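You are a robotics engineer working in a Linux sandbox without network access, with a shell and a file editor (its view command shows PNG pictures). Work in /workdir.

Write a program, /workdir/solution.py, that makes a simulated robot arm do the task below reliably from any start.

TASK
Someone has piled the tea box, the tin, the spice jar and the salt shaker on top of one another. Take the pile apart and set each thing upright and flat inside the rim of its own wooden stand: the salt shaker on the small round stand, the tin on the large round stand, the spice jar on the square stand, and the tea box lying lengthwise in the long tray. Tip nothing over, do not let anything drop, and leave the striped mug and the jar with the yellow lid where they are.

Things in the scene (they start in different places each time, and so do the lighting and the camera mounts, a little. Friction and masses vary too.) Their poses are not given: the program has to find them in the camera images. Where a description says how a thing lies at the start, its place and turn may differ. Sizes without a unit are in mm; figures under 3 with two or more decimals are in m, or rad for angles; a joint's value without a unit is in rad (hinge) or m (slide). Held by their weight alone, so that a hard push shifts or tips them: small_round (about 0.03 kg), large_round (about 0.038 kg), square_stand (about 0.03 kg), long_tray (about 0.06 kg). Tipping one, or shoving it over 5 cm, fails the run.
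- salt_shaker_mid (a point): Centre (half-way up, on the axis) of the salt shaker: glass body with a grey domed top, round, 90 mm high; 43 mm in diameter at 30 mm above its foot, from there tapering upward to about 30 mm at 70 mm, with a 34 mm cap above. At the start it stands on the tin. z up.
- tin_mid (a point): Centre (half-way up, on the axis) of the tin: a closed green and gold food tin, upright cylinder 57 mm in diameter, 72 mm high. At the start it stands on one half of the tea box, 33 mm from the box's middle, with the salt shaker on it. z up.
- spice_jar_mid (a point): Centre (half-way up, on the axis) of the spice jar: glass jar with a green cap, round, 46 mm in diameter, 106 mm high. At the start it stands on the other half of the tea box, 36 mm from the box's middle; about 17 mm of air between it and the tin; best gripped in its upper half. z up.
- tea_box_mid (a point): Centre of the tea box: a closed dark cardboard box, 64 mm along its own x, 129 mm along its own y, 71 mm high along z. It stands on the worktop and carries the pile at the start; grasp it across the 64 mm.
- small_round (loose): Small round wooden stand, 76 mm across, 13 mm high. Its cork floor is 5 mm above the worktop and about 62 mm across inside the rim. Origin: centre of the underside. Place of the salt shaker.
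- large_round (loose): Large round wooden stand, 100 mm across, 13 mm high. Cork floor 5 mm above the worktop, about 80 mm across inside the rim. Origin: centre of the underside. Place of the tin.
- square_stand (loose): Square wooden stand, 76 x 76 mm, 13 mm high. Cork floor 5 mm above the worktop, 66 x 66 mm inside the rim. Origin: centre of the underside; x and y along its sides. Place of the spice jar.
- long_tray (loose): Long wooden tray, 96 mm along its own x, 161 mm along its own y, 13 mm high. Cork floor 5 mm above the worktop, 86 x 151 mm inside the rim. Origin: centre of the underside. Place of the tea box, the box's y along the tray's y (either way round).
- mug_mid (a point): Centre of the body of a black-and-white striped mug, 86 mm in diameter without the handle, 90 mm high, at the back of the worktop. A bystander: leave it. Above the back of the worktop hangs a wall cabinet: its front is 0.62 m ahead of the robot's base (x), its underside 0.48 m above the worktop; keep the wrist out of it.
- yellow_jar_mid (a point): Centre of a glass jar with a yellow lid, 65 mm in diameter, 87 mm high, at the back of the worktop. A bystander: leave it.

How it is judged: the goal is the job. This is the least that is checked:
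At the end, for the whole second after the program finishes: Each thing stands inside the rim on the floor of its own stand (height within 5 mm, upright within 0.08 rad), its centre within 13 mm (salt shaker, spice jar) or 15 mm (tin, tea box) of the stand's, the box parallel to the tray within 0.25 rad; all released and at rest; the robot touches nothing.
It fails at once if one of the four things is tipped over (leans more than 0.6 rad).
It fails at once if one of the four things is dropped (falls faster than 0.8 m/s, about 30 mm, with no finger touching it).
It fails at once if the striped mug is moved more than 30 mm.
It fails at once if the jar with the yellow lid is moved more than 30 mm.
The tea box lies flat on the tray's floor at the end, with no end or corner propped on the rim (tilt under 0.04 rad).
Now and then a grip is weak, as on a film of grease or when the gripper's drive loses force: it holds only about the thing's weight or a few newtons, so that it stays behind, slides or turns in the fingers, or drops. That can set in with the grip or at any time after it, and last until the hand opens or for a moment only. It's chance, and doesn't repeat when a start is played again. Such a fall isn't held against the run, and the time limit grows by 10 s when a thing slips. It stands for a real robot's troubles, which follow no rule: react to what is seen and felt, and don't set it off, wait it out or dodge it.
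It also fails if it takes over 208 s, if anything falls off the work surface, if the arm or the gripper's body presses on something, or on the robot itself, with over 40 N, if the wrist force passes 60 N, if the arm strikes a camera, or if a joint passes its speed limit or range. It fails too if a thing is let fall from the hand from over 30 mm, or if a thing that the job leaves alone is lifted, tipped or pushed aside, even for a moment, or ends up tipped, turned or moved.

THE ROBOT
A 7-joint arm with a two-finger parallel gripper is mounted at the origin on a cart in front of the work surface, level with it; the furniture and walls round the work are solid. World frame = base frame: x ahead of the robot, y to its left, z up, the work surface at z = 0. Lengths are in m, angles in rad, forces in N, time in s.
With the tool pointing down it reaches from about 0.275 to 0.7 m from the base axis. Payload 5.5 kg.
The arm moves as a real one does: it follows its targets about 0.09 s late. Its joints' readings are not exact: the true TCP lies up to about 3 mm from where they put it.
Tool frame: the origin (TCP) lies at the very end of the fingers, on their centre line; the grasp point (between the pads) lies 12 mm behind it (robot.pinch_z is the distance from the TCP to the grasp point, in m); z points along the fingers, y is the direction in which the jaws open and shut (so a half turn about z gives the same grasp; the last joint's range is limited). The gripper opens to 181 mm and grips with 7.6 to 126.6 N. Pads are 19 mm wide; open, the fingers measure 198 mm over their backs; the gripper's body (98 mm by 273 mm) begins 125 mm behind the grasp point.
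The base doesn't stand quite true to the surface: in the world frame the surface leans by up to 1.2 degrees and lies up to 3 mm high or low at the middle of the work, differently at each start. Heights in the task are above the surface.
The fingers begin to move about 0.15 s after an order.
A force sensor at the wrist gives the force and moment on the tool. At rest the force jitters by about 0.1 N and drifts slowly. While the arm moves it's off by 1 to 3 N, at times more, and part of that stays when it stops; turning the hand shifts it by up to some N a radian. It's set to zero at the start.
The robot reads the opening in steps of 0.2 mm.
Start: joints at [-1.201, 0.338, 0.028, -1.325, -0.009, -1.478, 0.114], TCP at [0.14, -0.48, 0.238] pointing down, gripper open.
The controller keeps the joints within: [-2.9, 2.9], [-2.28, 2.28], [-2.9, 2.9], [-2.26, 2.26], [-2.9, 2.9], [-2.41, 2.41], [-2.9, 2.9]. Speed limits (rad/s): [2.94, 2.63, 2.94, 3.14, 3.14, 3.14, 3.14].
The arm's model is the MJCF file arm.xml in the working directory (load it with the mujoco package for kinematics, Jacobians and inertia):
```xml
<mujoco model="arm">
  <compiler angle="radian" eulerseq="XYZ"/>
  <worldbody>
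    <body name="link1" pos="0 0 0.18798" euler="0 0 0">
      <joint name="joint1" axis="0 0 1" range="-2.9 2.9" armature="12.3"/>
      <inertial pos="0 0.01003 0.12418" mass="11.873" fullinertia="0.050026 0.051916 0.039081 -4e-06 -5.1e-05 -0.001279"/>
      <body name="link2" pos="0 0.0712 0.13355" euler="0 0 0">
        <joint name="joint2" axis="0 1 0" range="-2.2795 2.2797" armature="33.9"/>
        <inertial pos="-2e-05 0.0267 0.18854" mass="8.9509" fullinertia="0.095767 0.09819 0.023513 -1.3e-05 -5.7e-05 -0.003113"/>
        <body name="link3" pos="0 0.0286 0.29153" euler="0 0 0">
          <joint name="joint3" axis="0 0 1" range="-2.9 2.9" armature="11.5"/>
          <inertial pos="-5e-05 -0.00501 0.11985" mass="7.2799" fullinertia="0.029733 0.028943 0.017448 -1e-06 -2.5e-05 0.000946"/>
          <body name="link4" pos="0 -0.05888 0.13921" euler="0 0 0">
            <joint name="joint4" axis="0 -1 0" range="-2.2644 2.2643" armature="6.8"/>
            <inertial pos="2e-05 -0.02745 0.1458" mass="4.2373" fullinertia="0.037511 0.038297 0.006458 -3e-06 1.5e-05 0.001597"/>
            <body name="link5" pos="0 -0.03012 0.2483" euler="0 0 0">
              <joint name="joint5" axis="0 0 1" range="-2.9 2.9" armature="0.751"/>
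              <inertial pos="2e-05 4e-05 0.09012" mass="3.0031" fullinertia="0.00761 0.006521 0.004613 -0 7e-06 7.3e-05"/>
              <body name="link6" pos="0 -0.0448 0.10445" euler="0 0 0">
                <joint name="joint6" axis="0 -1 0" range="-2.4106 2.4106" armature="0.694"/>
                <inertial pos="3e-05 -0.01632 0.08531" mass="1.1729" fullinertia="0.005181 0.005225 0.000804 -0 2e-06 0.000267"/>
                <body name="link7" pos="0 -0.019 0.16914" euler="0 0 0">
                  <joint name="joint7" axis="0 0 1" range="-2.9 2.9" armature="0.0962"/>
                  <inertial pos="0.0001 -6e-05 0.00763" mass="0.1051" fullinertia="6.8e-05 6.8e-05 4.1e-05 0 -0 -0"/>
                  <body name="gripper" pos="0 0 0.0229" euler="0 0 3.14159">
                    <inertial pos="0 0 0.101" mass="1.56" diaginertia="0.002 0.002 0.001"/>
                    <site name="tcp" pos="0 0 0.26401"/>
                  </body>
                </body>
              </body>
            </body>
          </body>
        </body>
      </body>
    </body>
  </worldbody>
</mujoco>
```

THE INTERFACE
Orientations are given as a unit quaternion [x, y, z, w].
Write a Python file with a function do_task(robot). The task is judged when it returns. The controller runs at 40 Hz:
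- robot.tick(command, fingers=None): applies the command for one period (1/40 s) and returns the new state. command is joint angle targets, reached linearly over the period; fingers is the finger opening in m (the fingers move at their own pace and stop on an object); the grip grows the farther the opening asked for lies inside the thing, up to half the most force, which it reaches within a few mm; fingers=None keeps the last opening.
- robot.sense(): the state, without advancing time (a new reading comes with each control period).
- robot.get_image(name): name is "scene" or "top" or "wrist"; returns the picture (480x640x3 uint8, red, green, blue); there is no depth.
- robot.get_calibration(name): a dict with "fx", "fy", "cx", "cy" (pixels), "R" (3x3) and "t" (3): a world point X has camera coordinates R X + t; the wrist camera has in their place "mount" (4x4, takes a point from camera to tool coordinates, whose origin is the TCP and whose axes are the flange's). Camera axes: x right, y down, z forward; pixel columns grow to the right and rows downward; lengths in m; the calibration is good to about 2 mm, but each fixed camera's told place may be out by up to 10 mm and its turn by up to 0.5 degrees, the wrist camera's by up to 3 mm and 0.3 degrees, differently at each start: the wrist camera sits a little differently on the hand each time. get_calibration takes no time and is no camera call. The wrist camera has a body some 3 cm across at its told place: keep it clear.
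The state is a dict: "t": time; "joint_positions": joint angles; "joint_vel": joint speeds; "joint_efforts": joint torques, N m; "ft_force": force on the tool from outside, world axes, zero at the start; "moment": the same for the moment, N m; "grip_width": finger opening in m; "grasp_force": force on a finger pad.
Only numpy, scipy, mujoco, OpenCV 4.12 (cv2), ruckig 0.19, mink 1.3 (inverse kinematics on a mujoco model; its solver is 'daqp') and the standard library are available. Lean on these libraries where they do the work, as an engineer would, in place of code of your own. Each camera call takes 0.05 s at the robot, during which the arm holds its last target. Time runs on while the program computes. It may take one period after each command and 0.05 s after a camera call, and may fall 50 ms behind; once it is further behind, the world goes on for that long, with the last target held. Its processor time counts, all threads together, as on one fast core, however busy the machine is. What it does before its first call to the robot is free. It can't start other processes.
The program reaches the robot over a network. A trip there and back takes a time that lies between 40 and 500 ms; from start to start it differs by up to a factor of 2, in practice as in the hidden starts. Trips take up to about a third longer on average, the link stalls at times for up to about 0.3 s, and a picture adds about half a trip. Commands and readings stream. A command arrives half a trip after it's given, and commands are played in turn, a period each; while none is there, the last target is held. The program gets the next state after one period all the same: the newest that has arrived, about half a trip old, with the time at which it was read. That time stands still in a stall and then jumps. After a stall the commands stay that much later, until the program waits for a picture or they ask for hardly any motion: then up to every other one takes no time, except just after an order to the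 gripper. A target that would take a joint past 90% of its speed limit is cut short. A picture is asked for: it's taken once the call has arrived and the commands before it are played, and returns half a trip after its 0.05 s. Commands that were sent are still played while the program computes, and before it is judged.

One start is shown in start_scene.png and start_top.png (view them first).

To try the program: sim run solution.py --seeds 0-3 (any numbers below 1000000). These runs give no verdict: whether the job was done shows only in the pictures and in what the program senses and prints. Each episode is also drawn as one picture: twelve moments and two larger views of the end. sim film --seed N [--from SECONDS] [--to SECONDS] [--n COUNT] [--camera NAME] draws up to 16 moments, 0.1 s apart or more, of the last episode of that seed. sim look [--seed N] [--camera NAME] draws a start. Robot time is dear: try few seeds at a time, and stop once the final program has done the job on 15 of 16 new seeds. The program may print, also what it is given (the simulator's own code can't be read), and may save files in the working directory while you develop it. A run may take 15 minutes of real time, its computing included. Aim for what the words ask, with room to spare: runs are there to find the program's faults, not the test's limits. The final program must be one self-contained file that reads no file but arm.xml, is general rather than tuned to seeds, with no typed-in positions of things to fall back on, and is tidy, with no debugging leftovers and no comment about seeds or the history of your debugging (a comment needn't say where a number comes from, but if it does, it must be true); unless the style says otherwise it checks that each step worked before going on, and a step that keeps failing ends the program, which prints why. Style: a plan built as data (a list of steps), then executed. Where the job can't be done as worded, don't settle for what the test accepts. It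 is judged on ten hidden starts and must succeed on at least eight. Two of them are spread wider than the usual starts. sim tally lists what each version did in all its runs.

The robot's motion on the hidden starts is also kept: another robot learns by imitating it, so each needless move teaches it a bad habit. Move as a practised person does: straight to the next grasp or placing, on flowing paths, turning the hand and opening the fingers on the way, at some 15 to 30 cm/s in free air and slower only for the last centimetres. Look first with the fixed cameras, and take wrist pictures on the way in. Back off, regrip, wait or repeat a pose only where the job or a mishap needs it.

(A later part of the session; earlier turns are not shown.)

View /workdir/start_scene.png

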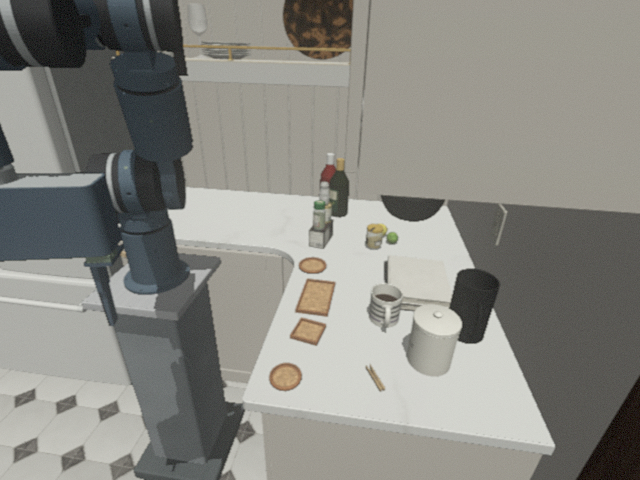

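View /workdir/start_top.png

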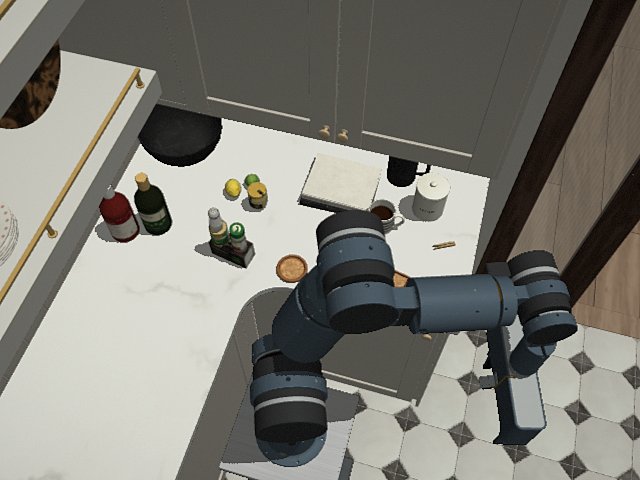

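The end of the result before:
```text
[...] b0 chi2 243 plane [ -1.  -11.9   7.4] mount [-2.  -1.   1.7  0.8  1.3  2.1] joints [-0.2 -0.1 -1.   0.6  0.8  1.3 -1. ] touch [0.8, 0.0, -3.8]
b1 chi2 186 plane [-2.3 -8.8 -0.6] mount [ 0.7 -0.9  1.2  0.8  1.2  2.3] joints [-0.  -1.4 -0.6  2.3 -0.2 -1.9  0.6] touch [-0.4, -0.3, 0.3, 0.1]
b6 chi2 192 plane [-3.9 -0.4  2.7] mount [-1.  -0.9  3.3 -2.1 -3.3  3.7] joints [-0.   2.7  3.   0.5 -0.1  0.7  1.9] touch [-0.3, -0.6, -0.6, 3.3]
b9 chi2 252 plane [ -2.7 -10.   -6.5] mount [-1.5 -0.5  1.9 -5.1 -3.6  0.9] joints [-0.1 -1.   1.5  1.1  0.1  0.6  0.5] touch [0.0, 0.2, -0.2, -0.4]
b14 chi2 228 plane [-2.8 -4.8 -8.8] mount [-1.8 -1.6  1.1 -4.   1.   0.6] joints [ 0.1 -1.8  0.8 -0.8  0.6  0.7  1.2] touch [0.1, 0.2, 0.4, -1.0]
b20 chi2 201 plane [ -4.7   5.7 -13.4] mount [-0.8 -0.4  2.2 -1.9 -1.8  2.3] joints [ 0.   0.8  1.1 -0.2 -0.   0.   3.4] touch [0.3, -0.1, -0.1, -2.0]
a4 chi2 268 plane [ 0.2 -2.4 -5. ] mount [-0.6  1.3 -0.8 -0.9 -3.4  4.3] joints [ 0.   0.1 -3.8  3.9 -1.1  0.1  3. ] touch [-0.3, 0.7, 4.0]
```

```bash
cd /workdir; python - <<'E'
exec(open('dev/ed.py').read())
rep("colours @ np.float32(EDGE_MIX[material])","colours ** 2.2 @ np.float32(EDGE_MIX[material])")
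rep("wood: (0.45, 0, -1)","wood: (0.2, 0, -1)")
rep("gold: (-0.45, 1, -0.55)","gold: (-0.45, 1, -0.55)")
rep(".max(1) > 0.003",".max(1) > 0.0015")
done()
E
A=b0,b1,b6,b9,b14,b20,a4; python dev/ba.py $A .001 | cut -c1-700
```

```text
wood -0.15±0.09 dark 0.00±0.11 green -0.22±0.19 gold 0.28±0.24 fing 0.00±0.01 fgap 0.15±0.23 fz 0.06±0.47 szsal -0.10±0.03 szspi -0.01±0.11 sztin -0.33±0.16 sztea -0.13±0.10 szsma -0.23±0.10 szsqu 0.28±0.10 szlar -0.30±0.11 szlon 0.34±0.11 hsal 0.31±0.53 hspi 0.63±0.52 htin 0.21±0.57 htea 1.18±0.57 touchsal -0.13±0.46 touchspi -0.52±0.33 touchtin -0.31±0.40 touchtea -0.23±0.43
b0 chi2 220 plane [ -0.6 -10.8   7.8] mount [-1.9 -0.9  1.4  1.   1.1  1.5] joints [-0.1 -0.4 -0.4  0.5  0.5  0.9 -0.5] touch [0.8, -0.1, -3.7]
b1 chi2 182 plane [-2.9 -8.5 -0.8] mount [ 0.6 -1.   1.1  0.3  1.4  2. ] joints [-0.  -0.7 -0.1  1.1 -0.3 -0.5  0.1] touch [-0.5, -0.3, 0.4, 0.0]
b6 chi2 164 plane [-2.5  0.   3.1] mount [-0.9 -0.8  2.9 -1.4 -3.6  4.4] joints [-0.   0.8  1.   0.   0.   0.4  1. ] touch [-0.2, -0.5, -0.6, 3.5]
b9 chi2 271 plane [-3.2 -8.9 -6.3] mount [-1.6 -0.5  2.1 -5.  -3.5  1. ] joints [-0.  -0.6  0.5  0.9  0.3  0.8  0.3] touch [0.1, 0.3, -0.1, -0.2]
b14 chi2 220 plane [-3.2 -3.7 -8.7] mount [-1.8 -1.7  1.1 -4.5  0.8  0.9] joints [ 0.  -0.7  0.4 -0.   0.6  0.4  0.7] touch [0.1, 0.0, 0.4, -1.1]
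b20 chi2 240 plane [ -4.3   5.8 -12.7] mount [-0.6 -0.4  2.  -1.8 -2.3  2.8] joints [ 0.   0.7  0.4 -0.3  0.1 -0.2  1.3] touch [-0.1, -0.2, -0.4, -2.2]
a4 chi2 269 plane [-0.3 -1.2 -5.8] mount [-0.5  1.2 -1.  -1.1 -3.6  4.9] joints [-0.  -0.4 -1.1  1.8 -0.8  0.8  1.2] touch [-0.2, 0.9, 4.0]
```

```bash
cd /workdir; python - <<'E'
exec(open('dev/ed.py').read())
rep("HOLE_RING = 0.00612","HOLE_RING = 0.00602")
between("    JAR: Face(","}\n\n\ndef find_edges","""    JAR: Face(disc(0.0445), green, False), TIN: Face(disc(0.057), gold, False),
    BOX: Face(Shape(0.061, 0.128, 0, False), dark, True),
    SMALL: Face(disc(0.075), wood, True), SQUARE: Face(Shape(0.0763, 0.0763, 0, False), wood, True),
    LARGE: Face(disc(0.099), wood, True), TRAY: Face(Shape(0.0964, 0.1614, 0, False), wood, True),
""")
rep("""    inside = ndimage.uniform_filter1d(material(*cv2.split(colours)), 3)
""","""    if material is dark:        # glare and shadow change the level, so judge it along each line
        level = np.percentile(colours[:, :len(steps) // 2, 1], 30, axis=1)
        colours = colours * np.float32(0.23 / np.clip(level, 0.16, 0.42))[:, None, None]
    inside = ndimage.uniform_filter1d(material(*cv2.split(colours)), 3)
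""")
rep("    fall = -ndimage.gaussian_filter1d(colours ** 2.2 @ np.float32(EDGE_MIX[material]), 1.5, order=1)\n","    light = colours ** 2.2      # a blurred edge is halfway up in light, not in pixel value\n    fall = -ndimage.gaussian_filter1d(light @ np.float32(EDGE_MIX[material]), 1.5, order=1)\n")
rep("** 2) ** 2, 0.3","** 2) ** 2, 0.2")
rep(".max(1) > 0.0015",".max(1) > 0.0008")
done()
E
sed -i 's/if st.action==.pick.: out/if st.action=="inspect": out+=" ag %s"%np.array([AG[t]*100 for t in THINGS]).round()\n        &/' dev/replay.py
export OMP_NUM_THREADS=1; A=b0,b1,b6,b9,b14,b20,a4; python dev/replay.py $A ' tea'
```

View /workdir/dev/o.png

```text
b0 ag [100.  73.  27.  32.] | sal hand [-0.2  2.7] slip [ 0.4 -3.1] ag 1.00 touch -0.9 | spi hand [-0.5  1.2] slip [-1.   0.4] ag 0.93 touch -0.8 | tin hand [-1.2  2.3] slip [-4. -4.] ag 0.80 touch  2.5 | tea hand [-0.6  1.7] slip [ 1.4 -2.5] ag 0.50 touch   - 
b1 ag [100. 100.  27.  54.] | sal hand [-1.3  2.1] slip [0.4 4.2] ag 1.00 touch  0.7 | spi hand [-0.4  1.9] slip [-0.5  1.9] ag 1.00 touch -1.6 | tin hand [-0.   2.2] slip [-0.2 -1.2] ag 0.88 touch -0.4 | tea hand [0.8 1.5] slip [-0.2  1.6] ag 0.52 touch -0.8
b6 ag [100.  77.  28.  38.] | sal hand [-0.8  0.3] slip [-0.2  2. ] ag 1.00 touch -2.9 | spi hand [0.1 1.1] slip [1.9 0.8] ag 1.00 touch -0.5 | tin hand [-0.7  2.2] slip [-0.5  1.3] ag 0.82 touch -1.8 | tea hand [0.4 0.5] slip [ 3.5 -0.6] ag 0.49 touch -4.3
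b9 ag [100. 100.  60.  35.] | sal hand [-1.4 -1.2] slip [-0.3 -2.5] ag 1.00 touch  0.1 | spi hand [-1.9  1.3] slip [ 0.7 -1.7] ag 0.97 touch -0.9 | tin hand [-1.6  1.1] slip [-0.5  0.2] ag 0.78 touch -0.7 | tea hand [1.5 1.7] slip [-1.6  0. ] ag 0.47 touch -1.6
b14 ag [100.  90.  32.  37.] | sal hand [-0.2 -5.7] slip [2.2 6.9] ag 1.00 touch -3.7 | spi hand [-0.   0.3] slip [1.7 2.4] ag 0.87 touch -0.7 | tin hand [0.4 0.5] slip [0.3 0.3] ag 0.90 touch -1.4 | tea hand [ 0.9 -0.2] slip [0.5 1.6] ag 0.51 touch  0.8
b20 ag [100.  83.  30.  37.] | sal hand [ 0.5 -1.9] slip [-0.3  8.7] ag 1.00 touch  3.4 | spi hand [0.1 2.2] slip [-0.5  3.7] ag 1.00 touch  0.4 | tin hand [0.2 3.4] slip [-0.9  2.7] ag 1.00 touch  3.4 | tea hand [-11.8   1.1] slip [ 2.9 -4.9] ag 0.37 touch  5.9
a4 ag [100.  95.  28.  46.] | sal hand [-0.7  8.3] slip [ 0.5 -1.9] ag 1.00 touch  0.7 | spi hand [-0.8 -1.4] slip [0.1 1.5] ag 0.98 touch -1.2 | tin hand [-0.2 -0.4] slip [-0.5 -1.1] ag 0.80 touch -5.4 | tea hand [-1.   0.9] slip [-0.4  1. ] ag 0.48 touch   - 
{'salt shaker': (-0.4, 2.2), 'spice jar': (-0.8, 0.6), 'tin': (-0.5, 2.7), 'tea box': (-0.0, 3.4)}
```

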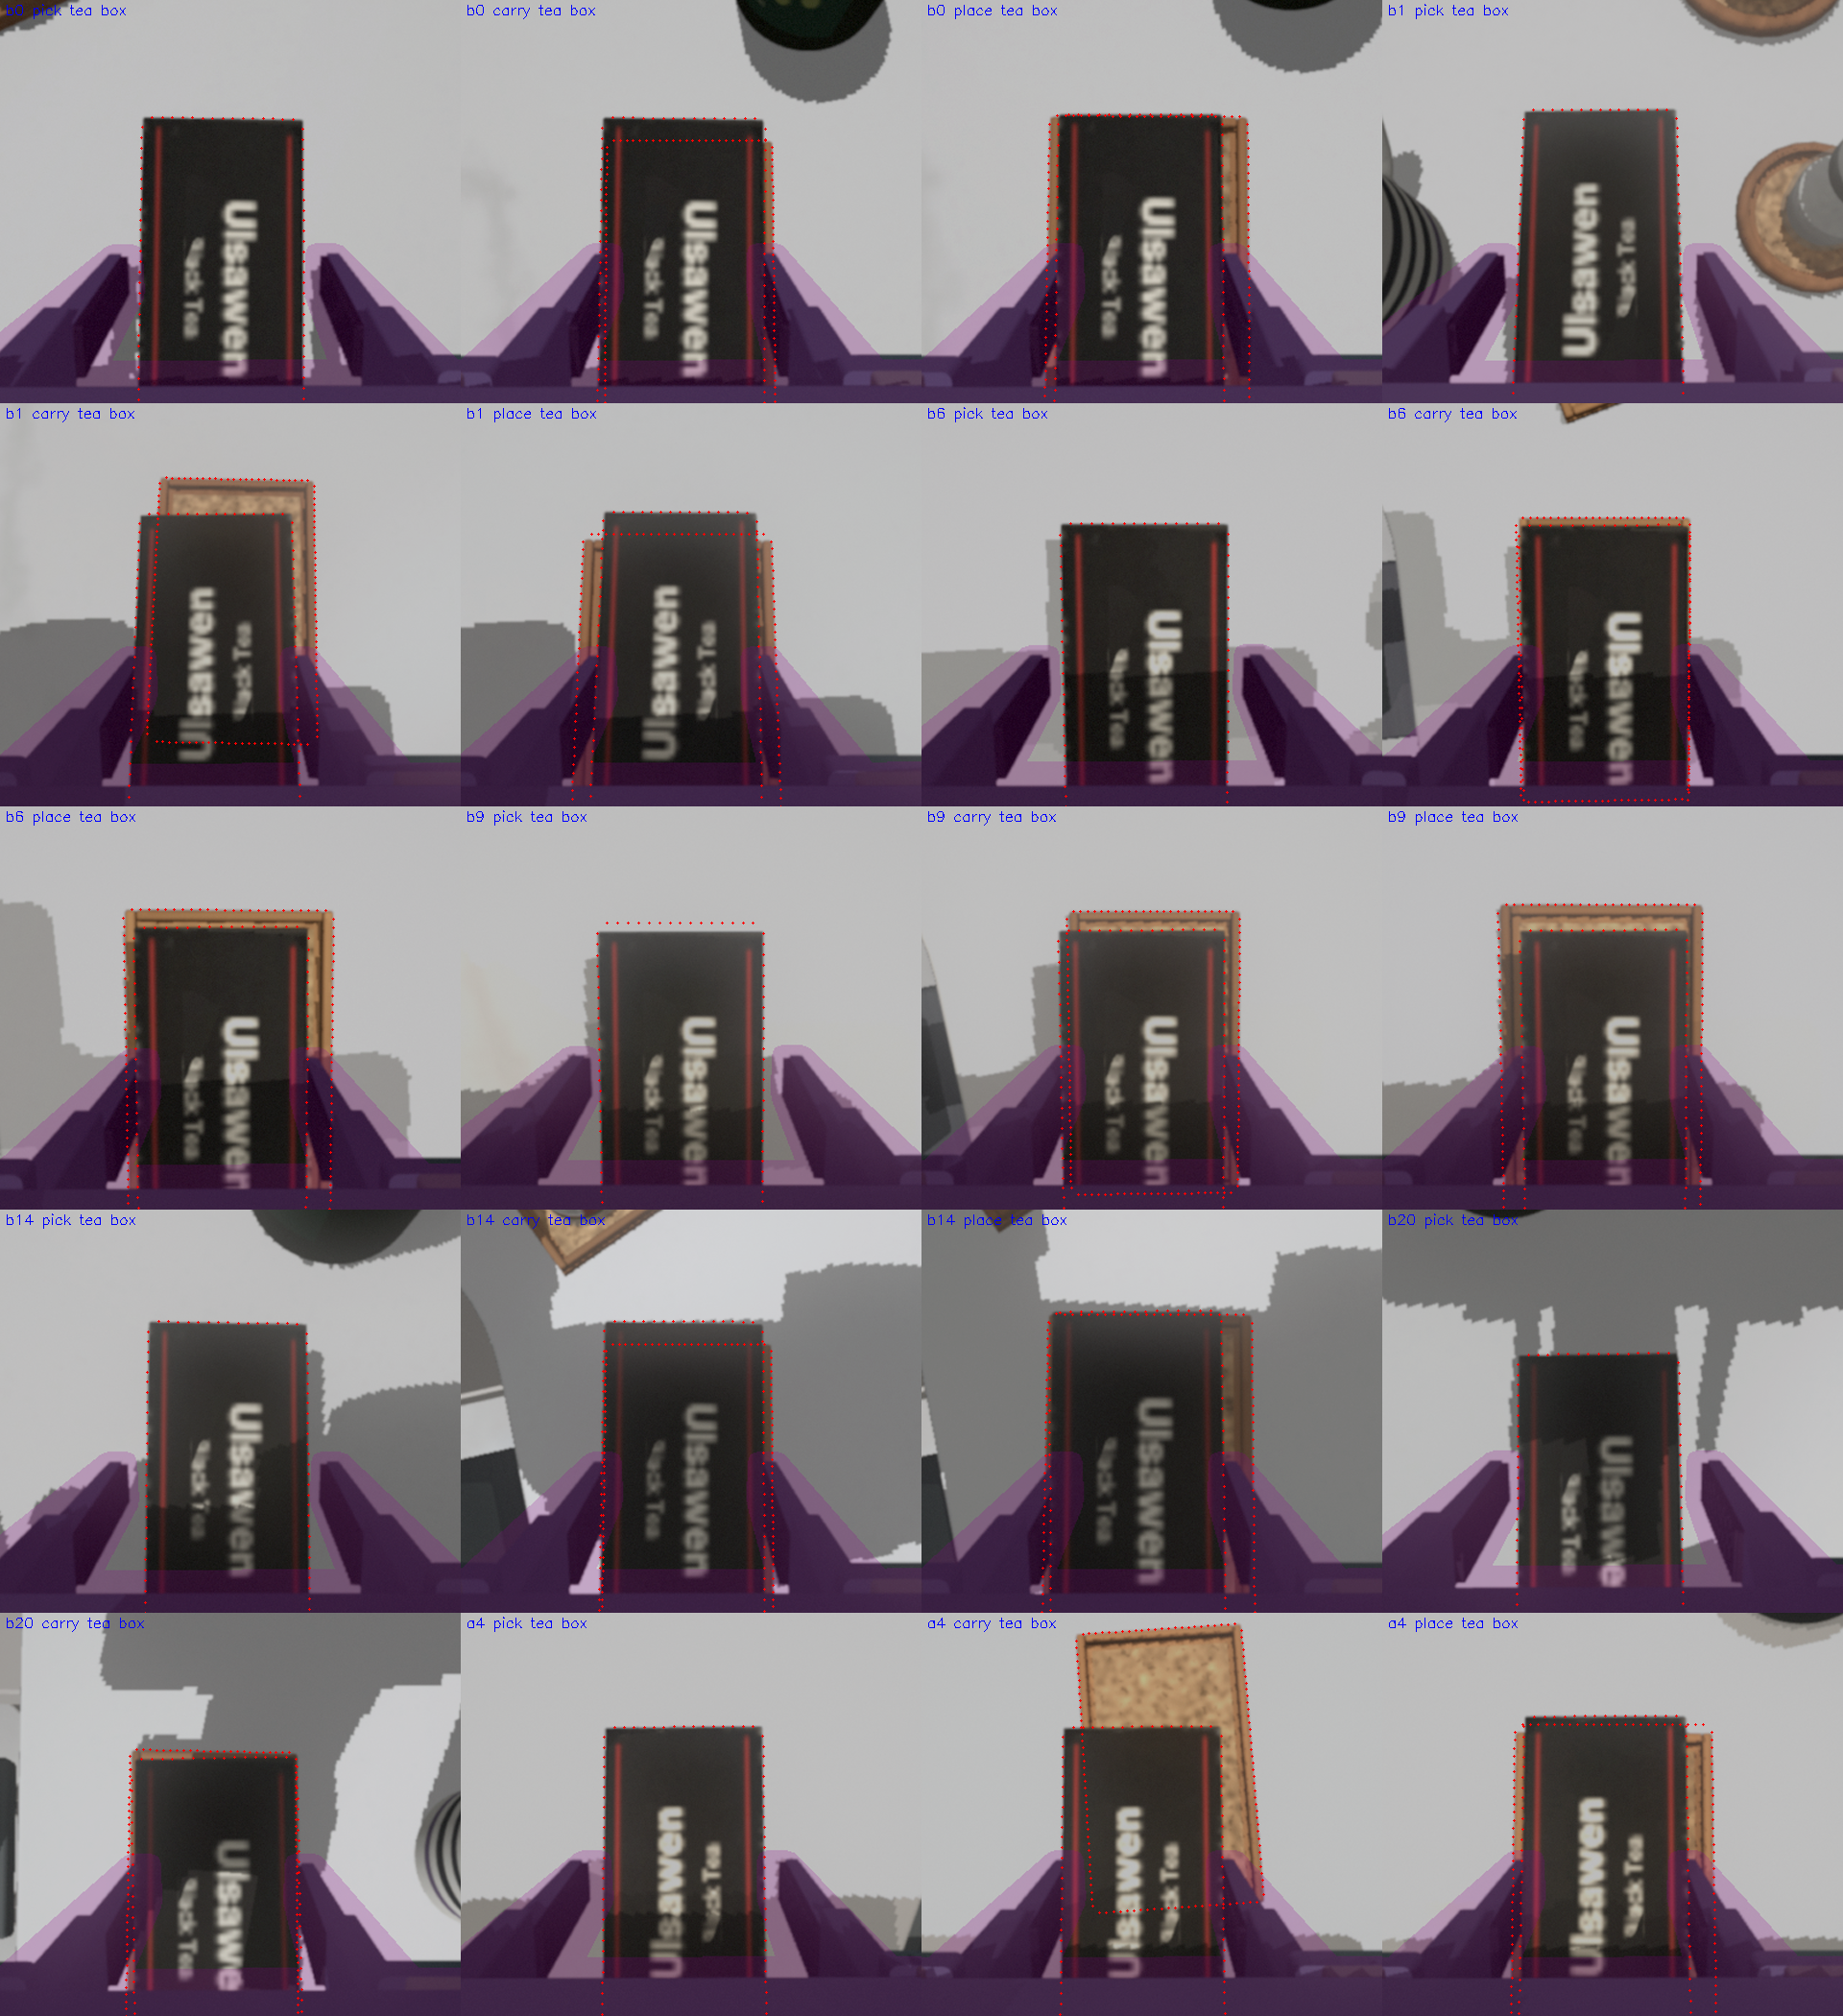

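```bash
cd /workdir; python - <<'E'
exec(open('dev/ed.py').read())
rep("SALT: 0.076, JAR","SALT: 0.074, JAR")
rep("CORK = 0.005                # a stand's floor above the worktop\n","CORK = 0.005                # a stand's floor above the worktop\nPLAY = {SALT: 0.0095, JAR: 0.010, TIN: 0.0115, BOX: 0.011}     # off centre at which it meets the rim\n")
between("def find_holes","    places, strength","""def find_holes(view, top, reach):
    \"\"\"Pixels of the ring of holes in the shaker's dome within `reach` (m) of `top`, or None.\"\"\"
    scale = view.focal[0] / ((top - view.origin) @ view.rotation[:, 2])
    half = int((reach + 2 * HOLE_RING) * scale)
    corner = view.project(top).round() - half
    patch = view.sample(np.mgrid[:2 * half + 1, :2 * half + 1].T + corner)
    r, around, b = cv2.split(cv2.morphologyEx(patch, cv2.MORPH_CLOSE, np.ones((7, 7))))
    depth = cv2.GaussianBlur((around - patch[..., 1]) / (around + 0.1), None, 1.0)
    on_grey = (np.abs(r - b) < 0.2 * around + 0.03) & (around > 0.15)
    spots = np.argwhere((depth == ndimage.maximum_filter(depth, 5)) & (depth > 0.025) & on_grey)
    spots = spots[np.argsort(-depth[tuple(spots.T)])[:250]]
""")
between("    def search(self","    def outline_points",'''    def search(self, name, reach):
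        """Move a body to the best match of its top within `reach`; returns the match, up to 1."""
        world, pose, top = self.world, self.world[name], self.world.top(name)
        if name == SALT:
            holes = find_holes(self, top, reach)
            if holes is None:
                return 0.0
            ray = self.rotation @ np.r_[(holes.mean(0) - self.centre) / self.focal, 1]
            seen = self.origin + ray * (top - self.origin)[2] / ray[2]
            world.reset(name, pose[:2] + (seen - top)[:2], [0.005] * 2, [0, 1])
            return len(holes) / 6
        shape, material, _ = FACES[name]
        extent = reach + shape.length * 0.7
        grid = Grid(pose[:2] - extent, pose[:2] + extent, 0.0025)
        yaws = shape.yaws(0.13)
        if name in STANDS:
            cue_map = self.cue_map(stand_evidence, grid, top[2], 0.3, self.cover())
            scores = np.array([grid.match(cue_map, shape, yaw) for yaw in yaws])
        else:       # the material inside the shape, and not in a band of the same area round it
            cue_map = self.cue_map(material, grid, top[2], 0.3)
            wider = shape._replace(width=shape.width * 1.4, length=shape.length * 1.4)
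            scores = np.array([1.6 * grid.match(cue_map, shape, yaw) - 1.2 * grid.match(cue_map, wider, yaw)
                               for yaw in yaws])
        near = (grid.distance(pose) < reach) & (grid.xy[..., 0] < WORK_AREA[1][0])
        yaw, i, j = peak(np.where(near, scores, -1))
        if scores[yaw, i, j] > 0.3:
            world.reset(name, [*grid.xy[i, j], yaws[yaw]], [0.006, 0.006, 0.15], [0, 1, 3])
        return scores[yaw, i, j]

    def cover(self):
        """A mask of the robot and the things."""
        mask = self.robot.copy()
        for thing in THINGS:
            self.paint(mask, self.world.hull(thing), 1)
        return mask

    def stands_in_sight(self):
        """The stands that are mostly in the picture; those not yet measured are searched for."""
        cover = self.cover()
        return [name for name in STANDS
                if self.shows(self.project(self.outline_points(name)[0])[None], cover).mean() > 0.75
                and (self.world.measured(name) or self.search(name, 0.035) > 0.5)]

''')
rep('''    def reset(self, name, values''','''    def measured(self, name):
        return self.spread(name)[:2].max() < 0.004

    def loosen(self, name, spreads):
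        """Allow for a body's having been nudged."""
        self.cov[self.index[name], self.index[name]] += np.square(spreads)

    def reset(self, name, values''')
rep("def put(self, name, pose, above_worktop, spread):","def put(self, name, pose, above_worktop, spread, height_spread=0.0005):")
rep("above_worktop, 0.0005)","above_worktop,\n                     height_spread)")
rep('''    def worktop(self, xy):
        return self.plane_terms(xy) @ self["plane"]

''','')
between("# Opening the firm grip","# The hand's yaw, tilt and roll","""# Opening the firm grip by this much leaves about 10 N; the softer the thing, the more it takes.
EASE = {SALT: 0.0006, JAR: 0.0004, TIN: 0.0004, BOX: 0.0002}
# How far the eased hand goes on past the expected touch. The jar and the tin just slide up in
# the fingers, but the tapered shaker soon wedges, and the box jams if it lands on an edge.
PRESS = {SALT: 0.0015, JAR: 0.003, TIN: 0.003, BOX: -0.0005}

""")
rep("        self.room = best_room\n        return best\n","""        if best_room < LEAST_ROOM - 0.003:
            raise Mishap(f"there is no room to reach the {self.thing}")
        self.room = best_room
        return best
""")
rep("WANTED_ROOM = 0.012\n","WANTED_ROOM, LEAST_ROOM = 0.012, -0.013     # counted from the extra room below\n")
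rep("enough = WANTED_ROOM - scale * np.sqrt(min(best_cost - 0.1 - turning, 8))","enough = max(LEAST_ROOM, WANTED_ROOM - scale * np.sqrt(best_cost - 0.1 - turning))")
rep("(0.0, 0.03, 0.06, 0.1)","(0.0, 0.03, 0.06, 0.09)")
between("class Job:","Step = namedtuple",'''class Job:
    """The steps of the plan. Each raises Mishap if it finds that it has not worked."""

    def __init__(self, robot, kinematics):
        kinematics.pinch = robot.pinch_z
        self.robot, self.kinematics = robot, kinematics
        self.arm, self.world = Arm(robot, kinematics), World()
        self.views, self.stands_certain = [], False
        self.failures, self.placed = Counter(), set()
        self.box_yaw = None         # the hand's yaw for the box, which earlier grips work round to
        self.grip = self.width = self.in_hand = None    # the present grip, and what it holds
        self.doubt = 0.0            # how far the held thing's foot may be from where it seems
        self.last_felt = None       # where a thing was when it left the fingers

    # ---- looking

    def fixed_view(self, camera):
        image, calibration = self.robot.get_image(camera), self.robot.get_calibration(camera)
        view = View(image, calibration, calibration["R"].T, -calibration["R"].T @ calibration["t"])
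        if camera == "top":         # the arm hides part of the worktop from it
            for body in self.kinematics.bulk(self.arm.joints):
                view.paint(view.robot, body, 1)
        view.balance(view.pixels(Grid((0.44, -0.38), (0.7, 0.55), 0.01), 0.0))
        return view

    def wrist_view(self):
        image, calibration = self.robot.get_image("wrist"), self.robot.get_calibration("wrist")
        state = self.arm.state = self.robot.sense()
        tool = self.kinematics.tool(state["joint_positions"])
        return WristView(image, calibration, tool, state["grip_width"], self.world)

    def wide_view(self, xy, thing, rise=0.0):
        """Bring the open hand to where its camera sees well round a point, and take a picture."""
        height = LOOK_HEIGHT - 0.02 * (self.failures[thing] % 3)    # a retry looks from elsewhere
        pose = np.array([min(xy[0] - 0.085, 0.47), np.clip(xy[1], -0.3, 0.31), height, 0, 0.25, 0])
        if pose[0] < 0.41:          # close to the base the elbow cannot fold enough for the tilt
            pose[[0, 4]] = max(xy[0] - 0.04, 0.33), 0.1
        route = self.planner(thing).reach(self.arm, pose, rise)
        self.arm.follow(route, fingers=lambda now: 0.18 if now[2] > 0.26 else self.arm.opening)
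        view = self.wrist_view()
        self.views.append(view)
        if not self.stands_certain and not self.placed:
            self.locate_stands()
        return view

    def view_in_hand(self, thing):
        """A wrist picture, with the held thing entered where the hand has taken it."""
        view, world, now = self.wrist_view(), self.world, self.arm.measured()
        if self.lost():
            self.give_up_hold(thing, now)
        world.held, world.hand = thing, level_frame(now)
        foot = now[:3] + world.hand @ self.in_hand
        world.mean[world.index[thing][2]] = foot[2]
        world.reset(thing, [*foot[:2], now[3] - np.pi / 2], [0.001, 0.001, 0.01], [0, 1, 3])
        world.reset("slip", world["slip"], [0.015, 0.1])
        return view

    def locate_stands(self):
        poses, lead = find_stands(self.views)
        self.stands_certain = lead > 8e-4
        for name, pose in poses.items():
            self.world.put(name, pose, 0.0, 0.015)

    def put_pile(self, pose, spread):
        lengthwise = np.r_[turn(pose[2])[:, 1], 0]
        for name, (along, height) in IN_PILE.items():
            self.world.put(name, np.r_[pose[:2] + along * lengthwise[:2], pose[2]], height, spread)
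        for name in (JAR, TIN):
            self.world.observe({name: lengthwise, BOX: -lengthwise}, IN_PILE[name][0], 0.002)

    # ---- judging

    def planner(self, thing):
        return Planner(self.kinematics, {name: self.world[name] for name in SHAPES}, thing,
                       self.world.measured(STAND_OF[thing]))

    def lost(self):
        return self.arm.state["grip_width"] < GRIP_WIDTH[self.world.held or self.holding] - SQUEEZE + 0.003

    def give_up_hold(self, thing, pose):
        self.last_felt, self.holding, self.world.held = pose[:2], None, None
        self.world.reset("slip", 0, World.SPREAD["slip"])
        raise Mishap(f"the {thing} slipped out of the fingers")

    def inside_rim(self, thing):
        world, stand = self.world, STAND_OF[thing]
        offset = (world.foot(thing) - world[stand][:3])[:2]
        if SHAPES[stand].round:
            return np.linalg.norm(offset) < PLAY[thing] - 0.0015
        skew = abs(nearest_turn(world[thing][3] - world[stand][3], 0, np.pi)) if thing == BOX else 0
        corner = np.abs(offset @ turn(world[stand][3])[:2, :2]) + skew * np.array(SHAPES[thing][1::-1]) / 2
        return corner.max() < PLAY[thing] - 0.0015

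    def confirm_release(self):
        arm = self.arm
        if not arm.wait(lambda: arm.state["grip_width"] > arm.opening - 2 * FINGER_GAP + 0.003, 2.0):
            raise Mishap("the fingers do not open")

    # ---- steps

    def survey(self, _):
        """Find the stands and the pile roughly, with the fixed cameras."""
        world = self.world
        if not self.views:
            self.views = [self.fixed_view("scene"), self.fixed_view("top")]
            self.locate_stands()
        grid = Grid(*WORK_AREA, 0.008)
        free = (grid.xy[..., 0] > 0.31) & (grid.xy[..., 0] < 0.63) & (grid.xy[..., 1] < 0.55)
        for name in STANDS:
            free &= grid.distance(world[name]) > 0.07
        self.put_pile(find_pile(self.views, grid, free), 0.02)
        at_last = {name: world[name if name in (BOX, *STANDS) else STAND_OF[name]] for name in SHAPES}
        with contextlib.suppress(Mishap):       # the rough places may leave no room; the true ones may
            self.box_yaw = Planner(self.kinematics, at_last, BOX).grip(0.0, None).pick[0]

    def scan(self, thing):
        """On the way to the pile, measure the stands that will be out of sight from there."""
        world = self.world
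        passed = [world[name][:2] for name in STANDS
                  if world[name][1] < min(world[BOX][1], 0.39) - 0.39 and not world.measured(name)]
        if passed:
            view = self.wide_view(np.mean(passed, axis=0) + [0, 0.1], thing)
            view.fit(view.stands_in_sight(), fingers=True)

    def inspect(self, thing):
        """Measure the pile, and the stands round it, with the wrist camera."""
        world = self.world
        view = self.wide_view(world[BOX][:2] - [0, 0.08], thing)
        if view.search(JAR, 0.11) < 0.3:
            raise Mishap("the pile is not where the fixed cameras showed it")
        grid = Grid(world[JAR][:2] - 0.11, world[JAR][:2] + 0.11, 0.0025)
        lid = grid.match(view.cue_map(gold, grid, world.top(TIN)[2]), FACES[TIN].shape)
        beside_jar = np.abs(grid.distance(world[JAR]) - (IN_PILE[JAR][0] - IN_PILE[TIN][0])) < 0.004
        axis = world[JAR][:2] - grid.xy[peak(lid * beside_jar)]
        yaw = np.arctan2(-axis[0], axis[1])
        self.put_pile(np.r_[world[JAR][:2] - IN_PILE[JAR][0] * turn(yaw)[:2, 1], yaw], 0.005)
        agreement = view.fit([*THINGS, *view.stands_in_sight()], fingers=True)
        for name in THINGS:
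            if agreement[name] < 0.1:
                raise Mishap(f"the {name} cannot be made out in the pile")

    def pick(self, thing):
        """Go to the thing and grip it firmly."""
        world, arm, planner = self.world, self.arm, self.planner(thing)
        self.last_felt = world[thing][:2]
        self.grip = planner.grip(arm.pose[3], None if thing == BOX else self.box_yaw)
        grasp = planner.grasp(self.grip.pick)
        route = planner.reach(arm, raised(grasp, planner.clear))
        route.to(raised(grasp, 0.02), RISE_SPEED).to(grasp, CLOSING_SPEED)
        self.confirm_release()
        arm.follow(route, fingers=lambda _: planner.opening)
        arm.tick(fingers=GRIP_WIDTH[thing] - SQUEEZE)
        view = self.wrist_view()        # taken before the fingers start to move
        pile = [name for name in THINGS if np.linalg.norm((world[name] - world[thing])[:2]) < 0.08]
        for name in pile:
            world.loosen(name, [0.002, 0.002, 0, 0.02])
        view.fit(pile)
        if not arm.wait(lambda: arm.state["grasp_force"] > 40, 0.9):    # a weak grip: take it anew
            arm.tick(fingers=planner.opening)
            self.confirm_release()
            arm.tick(fingers=GRIP_WIDTH[thing] - SQUEEZE)
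            arm.wait(lambda: arm.state["grasp_force"] > 40, 1.5)
        self.width, now = arm.state["grip_width"], arm.measured()
        if arm.state["grasp_force"] < 40 or abs(self.width - GRIP_WIDTH[thing]) > 0.008:
            raise Mishap(f"the fingers did not close firmly on the {thing}")
        self.holding = thing
        self.in_hand = turn(-now[3]) @ (world[thing][:3] - now[:3]) * [1, 0, 1]

    def carry(self, thing):
        """Take the thing to just above its stand, feeling that it stays in the fingers."""
        lost_at = self.arm.follow(self.planner(thing).carry(self.arm.pose, self.grip), stop=self.lost)
        if lost_at is not None:
            self.give_up_hold(thing, lost_at)

    def align(self, thing):
        """See where the stand is, and whether the thing has slid or turned in the fingers."""
        world, stand = self.world, STAND_OF[thing]
        view = self.view_in_hand(thing)
        stands = {stand, *view.stands_in_sight()}
        if not world.measured(stand) and view.search(stand, 0.035) < 0.3:
            raise Mishap(f"the {stand} is not where the fixed cameras showed it")
        agreement = view.fit([thing, *sorted(stands)])
        slide, pitch = self.seen_slip = self.debug = world["slip"]
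        slid, turned = slide < -0.005, abs(pitch) > 0.08 + 1.5 * world.spread("slip")[1]
        self.doubt = 0.03 if agreement[thing] < 0.2 else 0.006 if slid or turned else 0.0
        if not slid or agreement[thing] < 0.2:
            world.observe({"slip": [1, 0]}, 0, 0.0007)
        if not turned or agreement[thing] < 0.2:
            world.observe({"slip": [0, 1]}, 0, 0.003)

    def setting_down(self, thing):
        """The hand pose at which the held thing touches the middle of its stand."""
        world, stand, now = self.world, STAND_OF[thing], self.arm.measured()
        spin = nearest_turn(world[stand][3] - world[thing][3], 0, np.pi) if thing == BOX else 0
        planner, slipped = self.planner(thing), world["slip"][1]
        self.kinematics.furnish(planner.others, planner.opening)
        for righting in (slipped, slipped / 2, 0):      # undo a turn in the fingers if there is room
            foot = Rotation.from_rotvec(-righting * world.hand[:, 1]).apply(world.foot(thing) - now[:3])
            goal = now + [0, 0, 0, spin, righting, 0]
            goal[:3] = world[stand][:3] + [0, 0, CORK] - turn(spin) @ foot
            if abs(righting) < 0.02 or self.kinematics.room([raised(goal, HOVER), goal], self.arm.joints)[0] > 0:
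                break
        edge = SHAPES[thing].width * abs(now[5]) + SHAPES[thing].length * abs(slipped - righting)
        return raised(goal, edge / 2)

    def place(self, thing):
        """Lower the thing with an eased grip, see that it is inside the rim, and open the hand."""
        world, arm = self.world, self.arm
        goal, route = self.setting_down(thing), Route(arm.pose)
        if np.linalg.norm((goal - arm.pose)[:2]) > 0.025:
            route.over(raised(goal, 0.035 + self.doubt), self.planner(thing).carry_obstacles(), 0.0, 0.0)
        else:
            route.to(raised(goal, min(0.03 + self.doubt, arm.pose[2] - goal[2])), RISE_SPEED)
        route.to(raised(goal, 0.01 + self.doubt), CLOSING_SPEED).to(raised(goal, -PRESS[thing]), TOUCH_SPEED)
        hanging, firm = arm.state["ft_force"][2], GRIP_WIDTH[thing] - SQUEEZE
        eased = min(self.width, arm.state["grip_width"], GRIP_WIDTH[thing]) + EASE[thing]
        arm.follow(route, fingers=lambda now: eased if now[2] < goal[2] + 0.013 + self.doubt else firm)
        for _ in range(3 if self.doubt else 0):     # after a slip, go on until the touch is felt
            if arm.wait(lambda: arm.state["ft_force"][2] > hanging + 1.0, 0.5):
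                break
            arm.follow(Route(arm.pose).to(raised(arm.pose, -0.0025), TOUCH_SPEED))
        view = self.view_in_hand(thing)
        if thing != BOX:
            world.observe({"slip": [0, 1]}, world["slip"][1], 0.01)
        agreement = view.fit([thing, *sorted({STAND_OF[thing], *view.stands_in_sight()})])
        self.debug = (goal[2], (world.foot(thing) - world[STAND_OF[thing]][:3]) * 1e3, world["slip"], arm.state["ft_force"][2] - hanging, arm.state["grasp_force"])
        if agreement[thing] > 0.2 and not self.inside_rim(thing):
            arm.tick(fingers=firm)
            arm.wait(lambda: arm.state["grasp_force"] > 40, 1.0)
            arm.follow(Route(arm.pose).to(raised(arm.pose, 0.03)))
            raise Mishap(f"the {thing} came down off centre")
        arm.tick(fingers=GRIP_WIDTH[thing] + 2 * FINGER_GAP)
        pose = np.r_[world.foot(thing)[:2], world[thing][3]]
        self.holding = world.held = None
        world.reset("slip", 0, World.SPREAD["slip"])
        world.put(thing, pose, CORK, 0.002)
        if agreement[thing] <= 0.2:
            self.last_felt = pose[:2]
            raise Mishap(f"the {thing} cannot be seen on its stand")
        self.placed.add(thing)

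    def find(self, thing):
        """After a mishap, let go and look where the thing stands now."""
        world, stand = self.world, STAND_OF[thing]
        self.arm.tick(fingers=max(self.arm.opening, GRIP_WIDTH[thing] + 2 * FINGER_GAP))
        view = self.wide_view(self.last_felt, thing, rise=0.04)
        for name in SHAPES:
            if np.linalg.norm(world[name][:2] - self.last_felt) < 0.15:
                world.loosen(name, [0.002, 0.002, 0, 0.03])
        before, found = (world.mean.copy(), world.cov.copy()), []
        supports = [name for name in (BOX, TIN) if THINGS.index(name) > THINGS.index(thing)]
        for support in (None, *supports):
            world.mean, world.cov = before[0].copy(), before[1].copy()
            view.aim()
            if support:
                place, height = world[support], IN_PILE[support][1] + SHAPES[support].height
                reach = SHAPES[support].length / 2
            else:
                place, height, reach = self.last_felt, CORK / 2, 0.13
            world.put(thing, np.r_[place[:2], 0], height, 0.1, 0.001 if support else 0.003)
            if view.search(thing, reach) > 0.3:
                others = [name for name in THINGS if name != thing and name not in self.placed]
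                agreement = view.fit([thing, *others, *view.stands_in_sight()])
                found.append((agreement[thing], bool(support), world.mean, world.cov))
        agreement, on_pile, *state = max(found, key=lambda one: one[:2], default=(0, False))
        world.mean, world.cov = state if agreement > 0.4 else before
        self.debug = ([f[:2] for f in found], world[thing])
        if agreement <= 0.4:
            raise Mishap(f"the {thing} is not to be seen standing near where it was lost")
        if not on_pile and self.inside_rim(thing):
            self.placed.add(thing)

    def withdraw(self, thing):
        """Lift the open hand clear of the last thing."""
        self.confirm_release()
        rise = self.world[thing][2] + GRIP_HEIGHT[thing] + self.planner(thing).clear - self.arm.pose[2]
        if rise > 0:
            self.arm.follow(Route(self.arm.pose).to(raised(self.arm.pose, rise)))

    def repair(self, step):
        """The steps that lead from a failed one back to where the plan can go on."""
        if step.action in LOOKING:
            return [Step(action, step.thing) for action in LOOKING]
        if step.action == "withdraw":
            return [step]
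        actions = ("align", "place") if self.holding else ("find", *MOVING)
        return [Step(action, step.thing) for action in actions]


''')
s=s[:s.index("Step = namedtuple")]+'''Step = namedtuple("Step", "action thing")
LOOKING = ("survey", "scan", "inspect")
MOVING = ("pick", "carry", "align", "place")
PLAN = [*(Step(action, SALT) for action in LOOKING),
        *(Step(action, thing) for thing in THINGS for action in MOVING),
        Step("withdraw", BOX)]
RETRIES = 4                 # for each thing


def do_task(robot):
    kinematics = Kinematics()
    job, steps = Job(robot, kinematics), deque(PLAN)
    while steps:
        step = steps.popleft()
        if step.action in MOVING and step.thing in job.placed:
            continue
        try:
            getattr(job, step.action)(step.thing)
        except Mishap as mishap:
            job.failures[step.thing] += 1
            if job.failures[step.thing] > RETRIES:
                print(f"Giving up at step '{step.action}': {mishap}.")
                return
            print(f"Step '{step.action}' failed: {mishap}. Trying again.")
            repair = job.repair(step)
            steps = deque(repair + [later for later in steps if later not in repair])
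    print("All four things stand on their stands.")
'''
rep("import functools","import contextlib\nimport functools")
rep("        self.grip = self.width = self.in_hand = None    # the present grip, and what it holds\n","        self.holding = self.grip = None     # the thing in the hand, and the Grip chosen for it\n        self.width = self.in_hand = None    # the opening on it; its foot in the hand's level frame\n")
rep("GRIP_WIDTH[self.world.held or self.holding]","GRIP_WIDTH[self.holding]")
rep("def reach(self, arm, goal):","def reach(self, arm, goal, rise=0.0):")
rep("over(goal, obstacles, 0.0, bow)","over(goal, obstacles, rise, bow)")
rep('''        """Play a route, braking early if `stop()`. `fingers(pose)` gives the opening on the way."""''','''        """Play a route; `fingers(pose)` gives the opening on the way.

        If `stop()` comes true, the hand brakes, and the pose at which that was felt is returned.
        """''')
rep('''                for braking in smooth(samples[:i + 1])[i + 1:]:
                    self.tick(braking)
                return False
        return True
''','''                felt_at = self.measured()
                for braking in smooth(samples[:i + 1])[i + 1:]:
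                    self.tick(braking)
                return felt_at
        return None
''')
rep('''    def furnish(self, poses, opening):''','''    def bulk(self, joints):
        """The arm's rough outline, as sets of points that each span a convex body."""
        self.tool(joints)
        links, elbow = self.data.xpos[1:9], self.data.body("link4")
        housing = elbow.xpos, elbow.xpos + 0.12 * elbow.xmat.reshape(3, 3)[:, 1]
        ball = 0.075 * np.r_[np.eye(3), -np.eye(3)]
        return [np.r_[a + ball, b + ball] for a, b in (*zip(links, links[1:]), housing)]

    def furnish(self, poses, opening):''')
rep("""            return np.r_[poses""","""            return np.r_[poses""") if False else None
done()
E
sed -i 's/"survey","scan",/"survey","scan","align",/' dev/hook.py; sed -i 's/; return True$/; return None/; s/st.action==.carry.: out/st.action=="align": out/' dev/replay.py
python - <<'E'
s=open('/workdir/dev/hook.py').read()
s=s.replace("c=[z for z,f,g in L if f>5]","c=[z for z,f,g in L if f>5]; c=None")
s=s.replace("    print('        touch at %s peak %.1f'%('%.1f'%((c[0]-self.debug[0])*1e3) if c else None,max(f for z,f,g in L)))\n","")
s=s.replace("""            print('%5.1f %s'%(t,_R.step),x,self.debug)""","""            if name=='place' and self.debug: x='foot %s slip %s Fz %.1f gf %.1f'%(self.debug[1].round(1),self.debug[2].round(3),*self.debug[3:]); self.debug=''
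            G=[l[3] for l in _R.log[n0:]]
            if name=='carry' and G: x='min gf %.1f w %.1f..%.1f'%(min(g['grasp_force'] for g in G),min(g['grip_width'] for g in G)*1e3,max(g['grip_width'] for g in G)*1e3)
            print('%5.1f %s'%(t,_R.step),x,self.debug,' '.join(_R.ag)); _R.ag=[]""")
s=s.replace("t=self.arm.state['t']","t=self.arm.state['t']; n0=len(_R.log); _R.ag=[]")
s=s.replace("print('        fit',' '.join('%s %.2f'%(n[:3],v) for n,v in ag.items())); return ag","_R.ag.append('['+' '.join('%s %.2f'%(n[:3],v) for n,v in ag.items())+']'); return ag")
open('/workdir/dev/hook.py','w').write(s)
E
bash dev/run.sh 2,3,5,20
```

```text
seed 2: ran (41.43 s, 0.37 s of it while the program computed)
  peaks (forces smoothed over 0.04 s; joint_speed as a share of its limit): {'wrist_N': 26.77, 'joint_speed': 0.54}
  printed:
      0.0 survey salt shaker   
      0.0 scan salt shaker   
      0.0 inspect salt shaker [ 0.562   0.0036 -0.0038 -3.0509] plane [-0.0028 -0.0025  0.0081] mount [-0.0022 -0.0016  0.     -0.0003 -0.0009 -0.002 ]  [sal 1.00 spi 1.00 tin 0.58 tea 0.33 sma 0.60 squ 1.00 lar 0.80 fin 0.95]
      3.7 pick salt shaker [0.   0.25 0.   0.   0.25 0.   0.  ] w 0.0320 F 63  [sal 1.00 spi 0.68 tin 0.38 tea 0.24]
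      6.0 carry salt shaker min gf 0.0 w 21.0..32.4  
    Step 'carry' failed: the salt shaker slipped out of the fingers. Trying again.
      7.3 find salt shaker  ([(np.float64(0.16666666666666666), True), (np.float64(1.0), True)], array([0.5516, 0.0361, 0.1378, 0.0014])) [sal 0.17 spi 0.80 tin 0.63 tea 0.49 sma 0.85 lar 0.68] [sal 1.00 spi 0.80 tin 0.15 tea 0.48 sma 0.85 lar 0.68]
      9.1 pick salt shaker [0.   0.25 0.   0.   0.25 0.   0.  ] w 0.0320 F 63  [sal 1.00 spi 0.70 tin 0.42 tea 0.26]
     11.0 carry salt shaker min gf 62.7 w 32.0..32.0  
     12.6 align salt shaker  [ 0.0003 -0.0225] [sal 1.00 sma 0.37]
     13.2 place salt shaker foot [ 1.8 -0.5  6.7] slip [0.002 0.   ] Fz 26.4 gf 11.5  [sal 1.00 sma 0.38]
     14.9 pick spice jar [0.8  0.25 0.   0.8  0.25 0.   0.  ] w 0.0456 F 63  [spi 1.00 tin 0.98 tea 0.24]
     18.3 carry spice jar min gf 63.2 w 45.6..45.6  
     20.2 align spice jar  [ 0.0003 -0.008 ] [spi 0.88 lar 0.70 squ 0.39]
     20.9 place spice jar foot [ 1.7 -0.3  3.6] slip [0.    0.001] Fz 15.8 gf 7.9  [spi 0.87 squ 0.45]
     22.6 pick tin [0.8  0.25 0.   0.8  0.25 0.   0.  ] w 0.0566 F 63  [tin 0.83 tea 0.10]
     26.5 carry tin min gf 63.2 w 56.6..56.6  
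     28.1 align tin  [-0.0003  0.0068] [tin 0.83 lar 0.42]
     28.6 place tin foot [ 0.7 -0.4  4.1] slip [0.001 0.   ] Fz 15.9 gf 6.7  [tin 0.83 lar 0.47]
     30.3 pick tea box [ 1.67  0.   -0.09  1.55  0.   -0.    0.  ] w 0.0663 F 59  [tea 0.43]
     33.6 carry tea box min gf 61.7 w 66.0..66.0  
     36.0 align tea box  [ 0.0001 -0.016 ] [tea 0.32 lon 0.66]
     36.5 place tea box foot [-0.7  2.8  9.2] slip [ 0.003 -0.01 ] Fz 25.2 gf 42.8  [tea 0.28 lon 0.45]
     38.5 withdraw tea box   
    All four things stand on their stands.
seed 3: ran (34.12 s, 0.39 s of it while the program computed)
  peaks (forces smoothed over 0.04 s; joint_speed as a share of its limit): {'wrist_N': 22.87, 'joint_speed': 0.55}
  printed:
      0.0 survey salt shaker   
      0.0 scan salt shaker   
      0.0 inspect salt shaker [ 0.5745 -0.0458 -0.0042 -0.0115] plane [-0.002  -0.0019  0.0148] mount [-0.0019  0.0001  0.0023 -0.0007  0.0019  0.0013]  [sal 1.00 spi 0.47 tin 0.28 tea 0.29 sma 1.00 squ 1.00 fin 0.95]
      3.1 pick salt shaker [0.  0.4 0.  0.  0.4 0.  0. ] w 0.0323 F 63  [sal 1.00 spi 0.50 tin 0.18 tea 0.14]
      5.1 carry salt shaker min gf 63.2 w 32.3..32.3  
      6.9 align salt shaker  [0.0012 0.0018] [sal 1.00 sma 0.23]
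      7.2 place salt shaker foot [ 2.4 -2.1  9.1] slip [0.003 0.001] Fz 21.5 gf 10.0  [sal 1.00 sma 0.00]
      8.6 pick spice jar [-1.2   0.4   0.   -1.2   0.4   0.    0.14] w 0.0458 F 63  [spi 1.00 tin 1.00 tea 0.34]
     12.3 carry spice jar min gf 63.1 w 45.8..45.8  
     14.3 align spice jar  [0.0001 0.0381] [spi 1.00 squ 0.20]
     14.6 place spice jar foot [ 1.7 -0.3  5.8] slip [0.002 0.005] Fz 17.9 gf 7.5  [spi 1.00 squ 0.24]
     16.3 pick tin [-1.2  0.4  0.  -1.2  0.4  0.   0. ] w 0.0566 F 63  [tin 0.98 tea 0.09]
     19.0 carry tin min gf 63.1 w 56.6..56.6  
     21.1 align tin  [0.0006 0.0127] [tin 0.98 lar 0.68]
     21.4 place tin foot [ 0.1 -0.4  4.2] slip [0.001 0.001] Fz 24.0 gf 9.6  [tin 0.95 lar 0.38]
     23.1 pick tea box [-1.57  0.45  0.09  1.29  0.45 -0.    0.  ] w 0.0653 F 62  [tea 0.67]
     26.1 carry tea box min gf 62.0 w 65.3..65.3  
     29.4 align tea box  [-0.0003  0.0286] [tea 0.52 lon 0.24]
     29.8 place tea box foot [-1.5 -1.4  9.5] slip [0.002 0.045] Fz 0.3 gf 53.2  [tea 0.50 lon 0.23]
     31.5 withdraw tea box   
    All four things stand on their stands.
seed 5: ran (33.74 s, 0.25 s of it while the program computed)
  peaks (forces smoothed over 0.04 s; joint_speed as a share of its limit): {'wrist_N': 23.51, 'joint_speed': 0.55}
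  printed:
      0.0 survey salt shaker   
      0.0 scan salt shaker   
      0.0 inspect salt shaker [ 0.5733 -0.0522 -0.0064  0.1204] plane [-0.0041 -0.0032  0.0139] mount [-0.0027  0.0032  0.0004 -0.0004 -0.     -0.0018]  [sal 1.00 spi 0.75 tin 0.32 tea 0.37 sma 0.92 squ 1.00 lar 1.00 fin 0.95]
      3.3 pick salt shaker [-0.4  0.4  0.  -0.4  0.4  0.   0. ] w 0.0323 F 63  [sal 1.00 spi 0.00 tin 0.00 tea 0.00]
      5.3 carry salt shaker min gf 63.0 w 32.3..32.3  
      7.6 align salt shaker  [0.0008 0.0308] [sal 1.00 sma 0.00]
      7.9 place salt shaker foot [0.9 0.3 7.1] slip [0.002 0.001] Fz 24.3 gf 11.4  [sal 1.00 sma 0.00]
      9.3 pick spice jar [-0.8   0.25  0.   -0.8   0.25  0.    0.14] w 0.0456 F 63  [spi 1.00 tin 1.00 tea 0.17]
     12.2 carry spice jar min gf 63.2 w 45.6..45.6  
     14.1 align spice jar  [0.0001 0.0408] [spi 1.00 lar 0.92 squ 0.41]
     14.5 place spice jar foot [ 1.8 -0.7  5.7] slip [0.002 0.006] Fz 19.4 gf 8.5  [spi 0.92 lar 0.87 squ 0.45]
     16.0 pick tin [-0.8   0.25  0.   -0.8   0.25  0.    0.  ] w 0.0566 F 63  [tin 0.78 tea 0.00]
     18.6 carry tin min gf 63.2 w 56.6..56.6  
     20.7 align tin  [-0.0003  0.0165] [tin 0.78 lar 0.40]
     20.9 place tin foot [ 1.  -0.7  5.7] slip [0.002 0.002] Fz 16.1 gf 7.5  [tin 0.73 lar 0.42]
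     22.4 pick tea box [-1.45  0.45  0.03  1.29  0.45 -0.    0.  ] w 0.0641 F 63  [tea 0.67]
     25.8 carry tea box min gf 62.7 w 64.1..64.1  
     29.0 align tea box  [-0.0001  0.0337] [tea 0.49 lon 0.41]
     29.4 place tea box foot [-0.7  1.  10.6] slip [ 0.003 -0.026] Fz 1.6 gf 10.4  [tea 0.45 lon 0.23]
     31.1 withdraw tea box   
    All four things stand on their stands.
seed 20: ran (42.68 s, 0.33 s of it while the program computed)
  peaks (forces smoothed over 0.04 s; joint_speed as a share of its limit): {'wrist_N': 22.15, 'joint_speed': 0.46}
  printed:
      0.0 survey salt shaker   
      0.0 scan salt shaker   [sma 0.93 lar 0.93 lon 1.00 fin 0.95]
      3.4 inspect salt shaker [ 0.5128  0.4267 -0.0057  2.818 ] plane [-0.0041 -0.0041 -0.0045] mount [-0.0009  0.0002  0.0021  0.0003 -0.001   0.0016]  [sal 1.00 spi 0.85 tin 0.33 tea 0.40 squ 1.00 fin 0.95]
      5.8 pick salt shaker [0.8 0.4 0.  0.8 0.4 0.  0. ] w 0.0323 F 63  [sal 1.00 spi 0.00 tin 0.27 tea 0.00]
      8.1 carry salt shaker min gf 63.3 w 32.3..32.3  
     11.5 align salt shaker  [0.0009 0.0715] [sal 1.00 lon 0.99 sma 0.15]
     11.9 place salt shaker foot [ 0.7 -0.1  7.4] slip [0.003 0.003] Fz 21.7 gf 9.4  [sal 1.00 lon 0.84 sma 0.45]
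     13.4 pick spice jar [0.8  0.25 0.   0.8  0.25 0.   0.  ] w 0.0456 F 63  [spi 0.98 tin 0.77 tea 0.22]
     17.9 carry spice jar min gf 63.1 w 45.6..45.6  
     19.3 align spice jar  [-0.      0.0273] [spi 1.00 squ 0.39]
     19.7 place spice jar foot [1.9 0.  5.9] slip [0.002 0.004] Fz 20.8 gf 9.1  [spi 1.00 squ 0.43]
     21.1 pick tin [0.8 0.4 0.  0.8 0.4 0.  0. ] w 0.0568 F 63  [tin 0.95 tea 0.00]
     24.2 carry tin min gf 63.1 w 56.6..56.6  
     27.9 align tin  [-0.0009  0.0109] [tin 1.00 lar 0.17]
     28.3 place tin foot [ 1.1 -0.2  7.2] slip [0.004 0.002] Fz 19.3 gf 9.0  [tin 1.00 lar 0.40]
     29.8 pick tea box [ 1.23  0.3  -0.    1.56  0.3  -0.09  0.  ] w 0.0638 F 63  [tea 0.64]
     35.0 carry tea box min gf 63.1 w 63.8..63.8  
     38.1 align tea box  [ 0.0048 -0.0278] [tea 0.41 lon 0.00]
     38.5 place tea box foot [0.6 0.1 7.4] slip [0.    0.008] Fz 24.3 gf 13.4  [tea 0.49 lon 0.25]
     40.0 withdraw tea box   
    All four things stand on their stands.
seed 2 drawn, picture: /workdir/pics/film_60_2.png
seed 3 drawn, picture: /workdir/pics/film_60_3.png
seed 5 drawn, picture: /workdir/pics/film_60_5.png
seed 20 drawn, picture: /workdir/pics/film_60_20.png
4 run
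```

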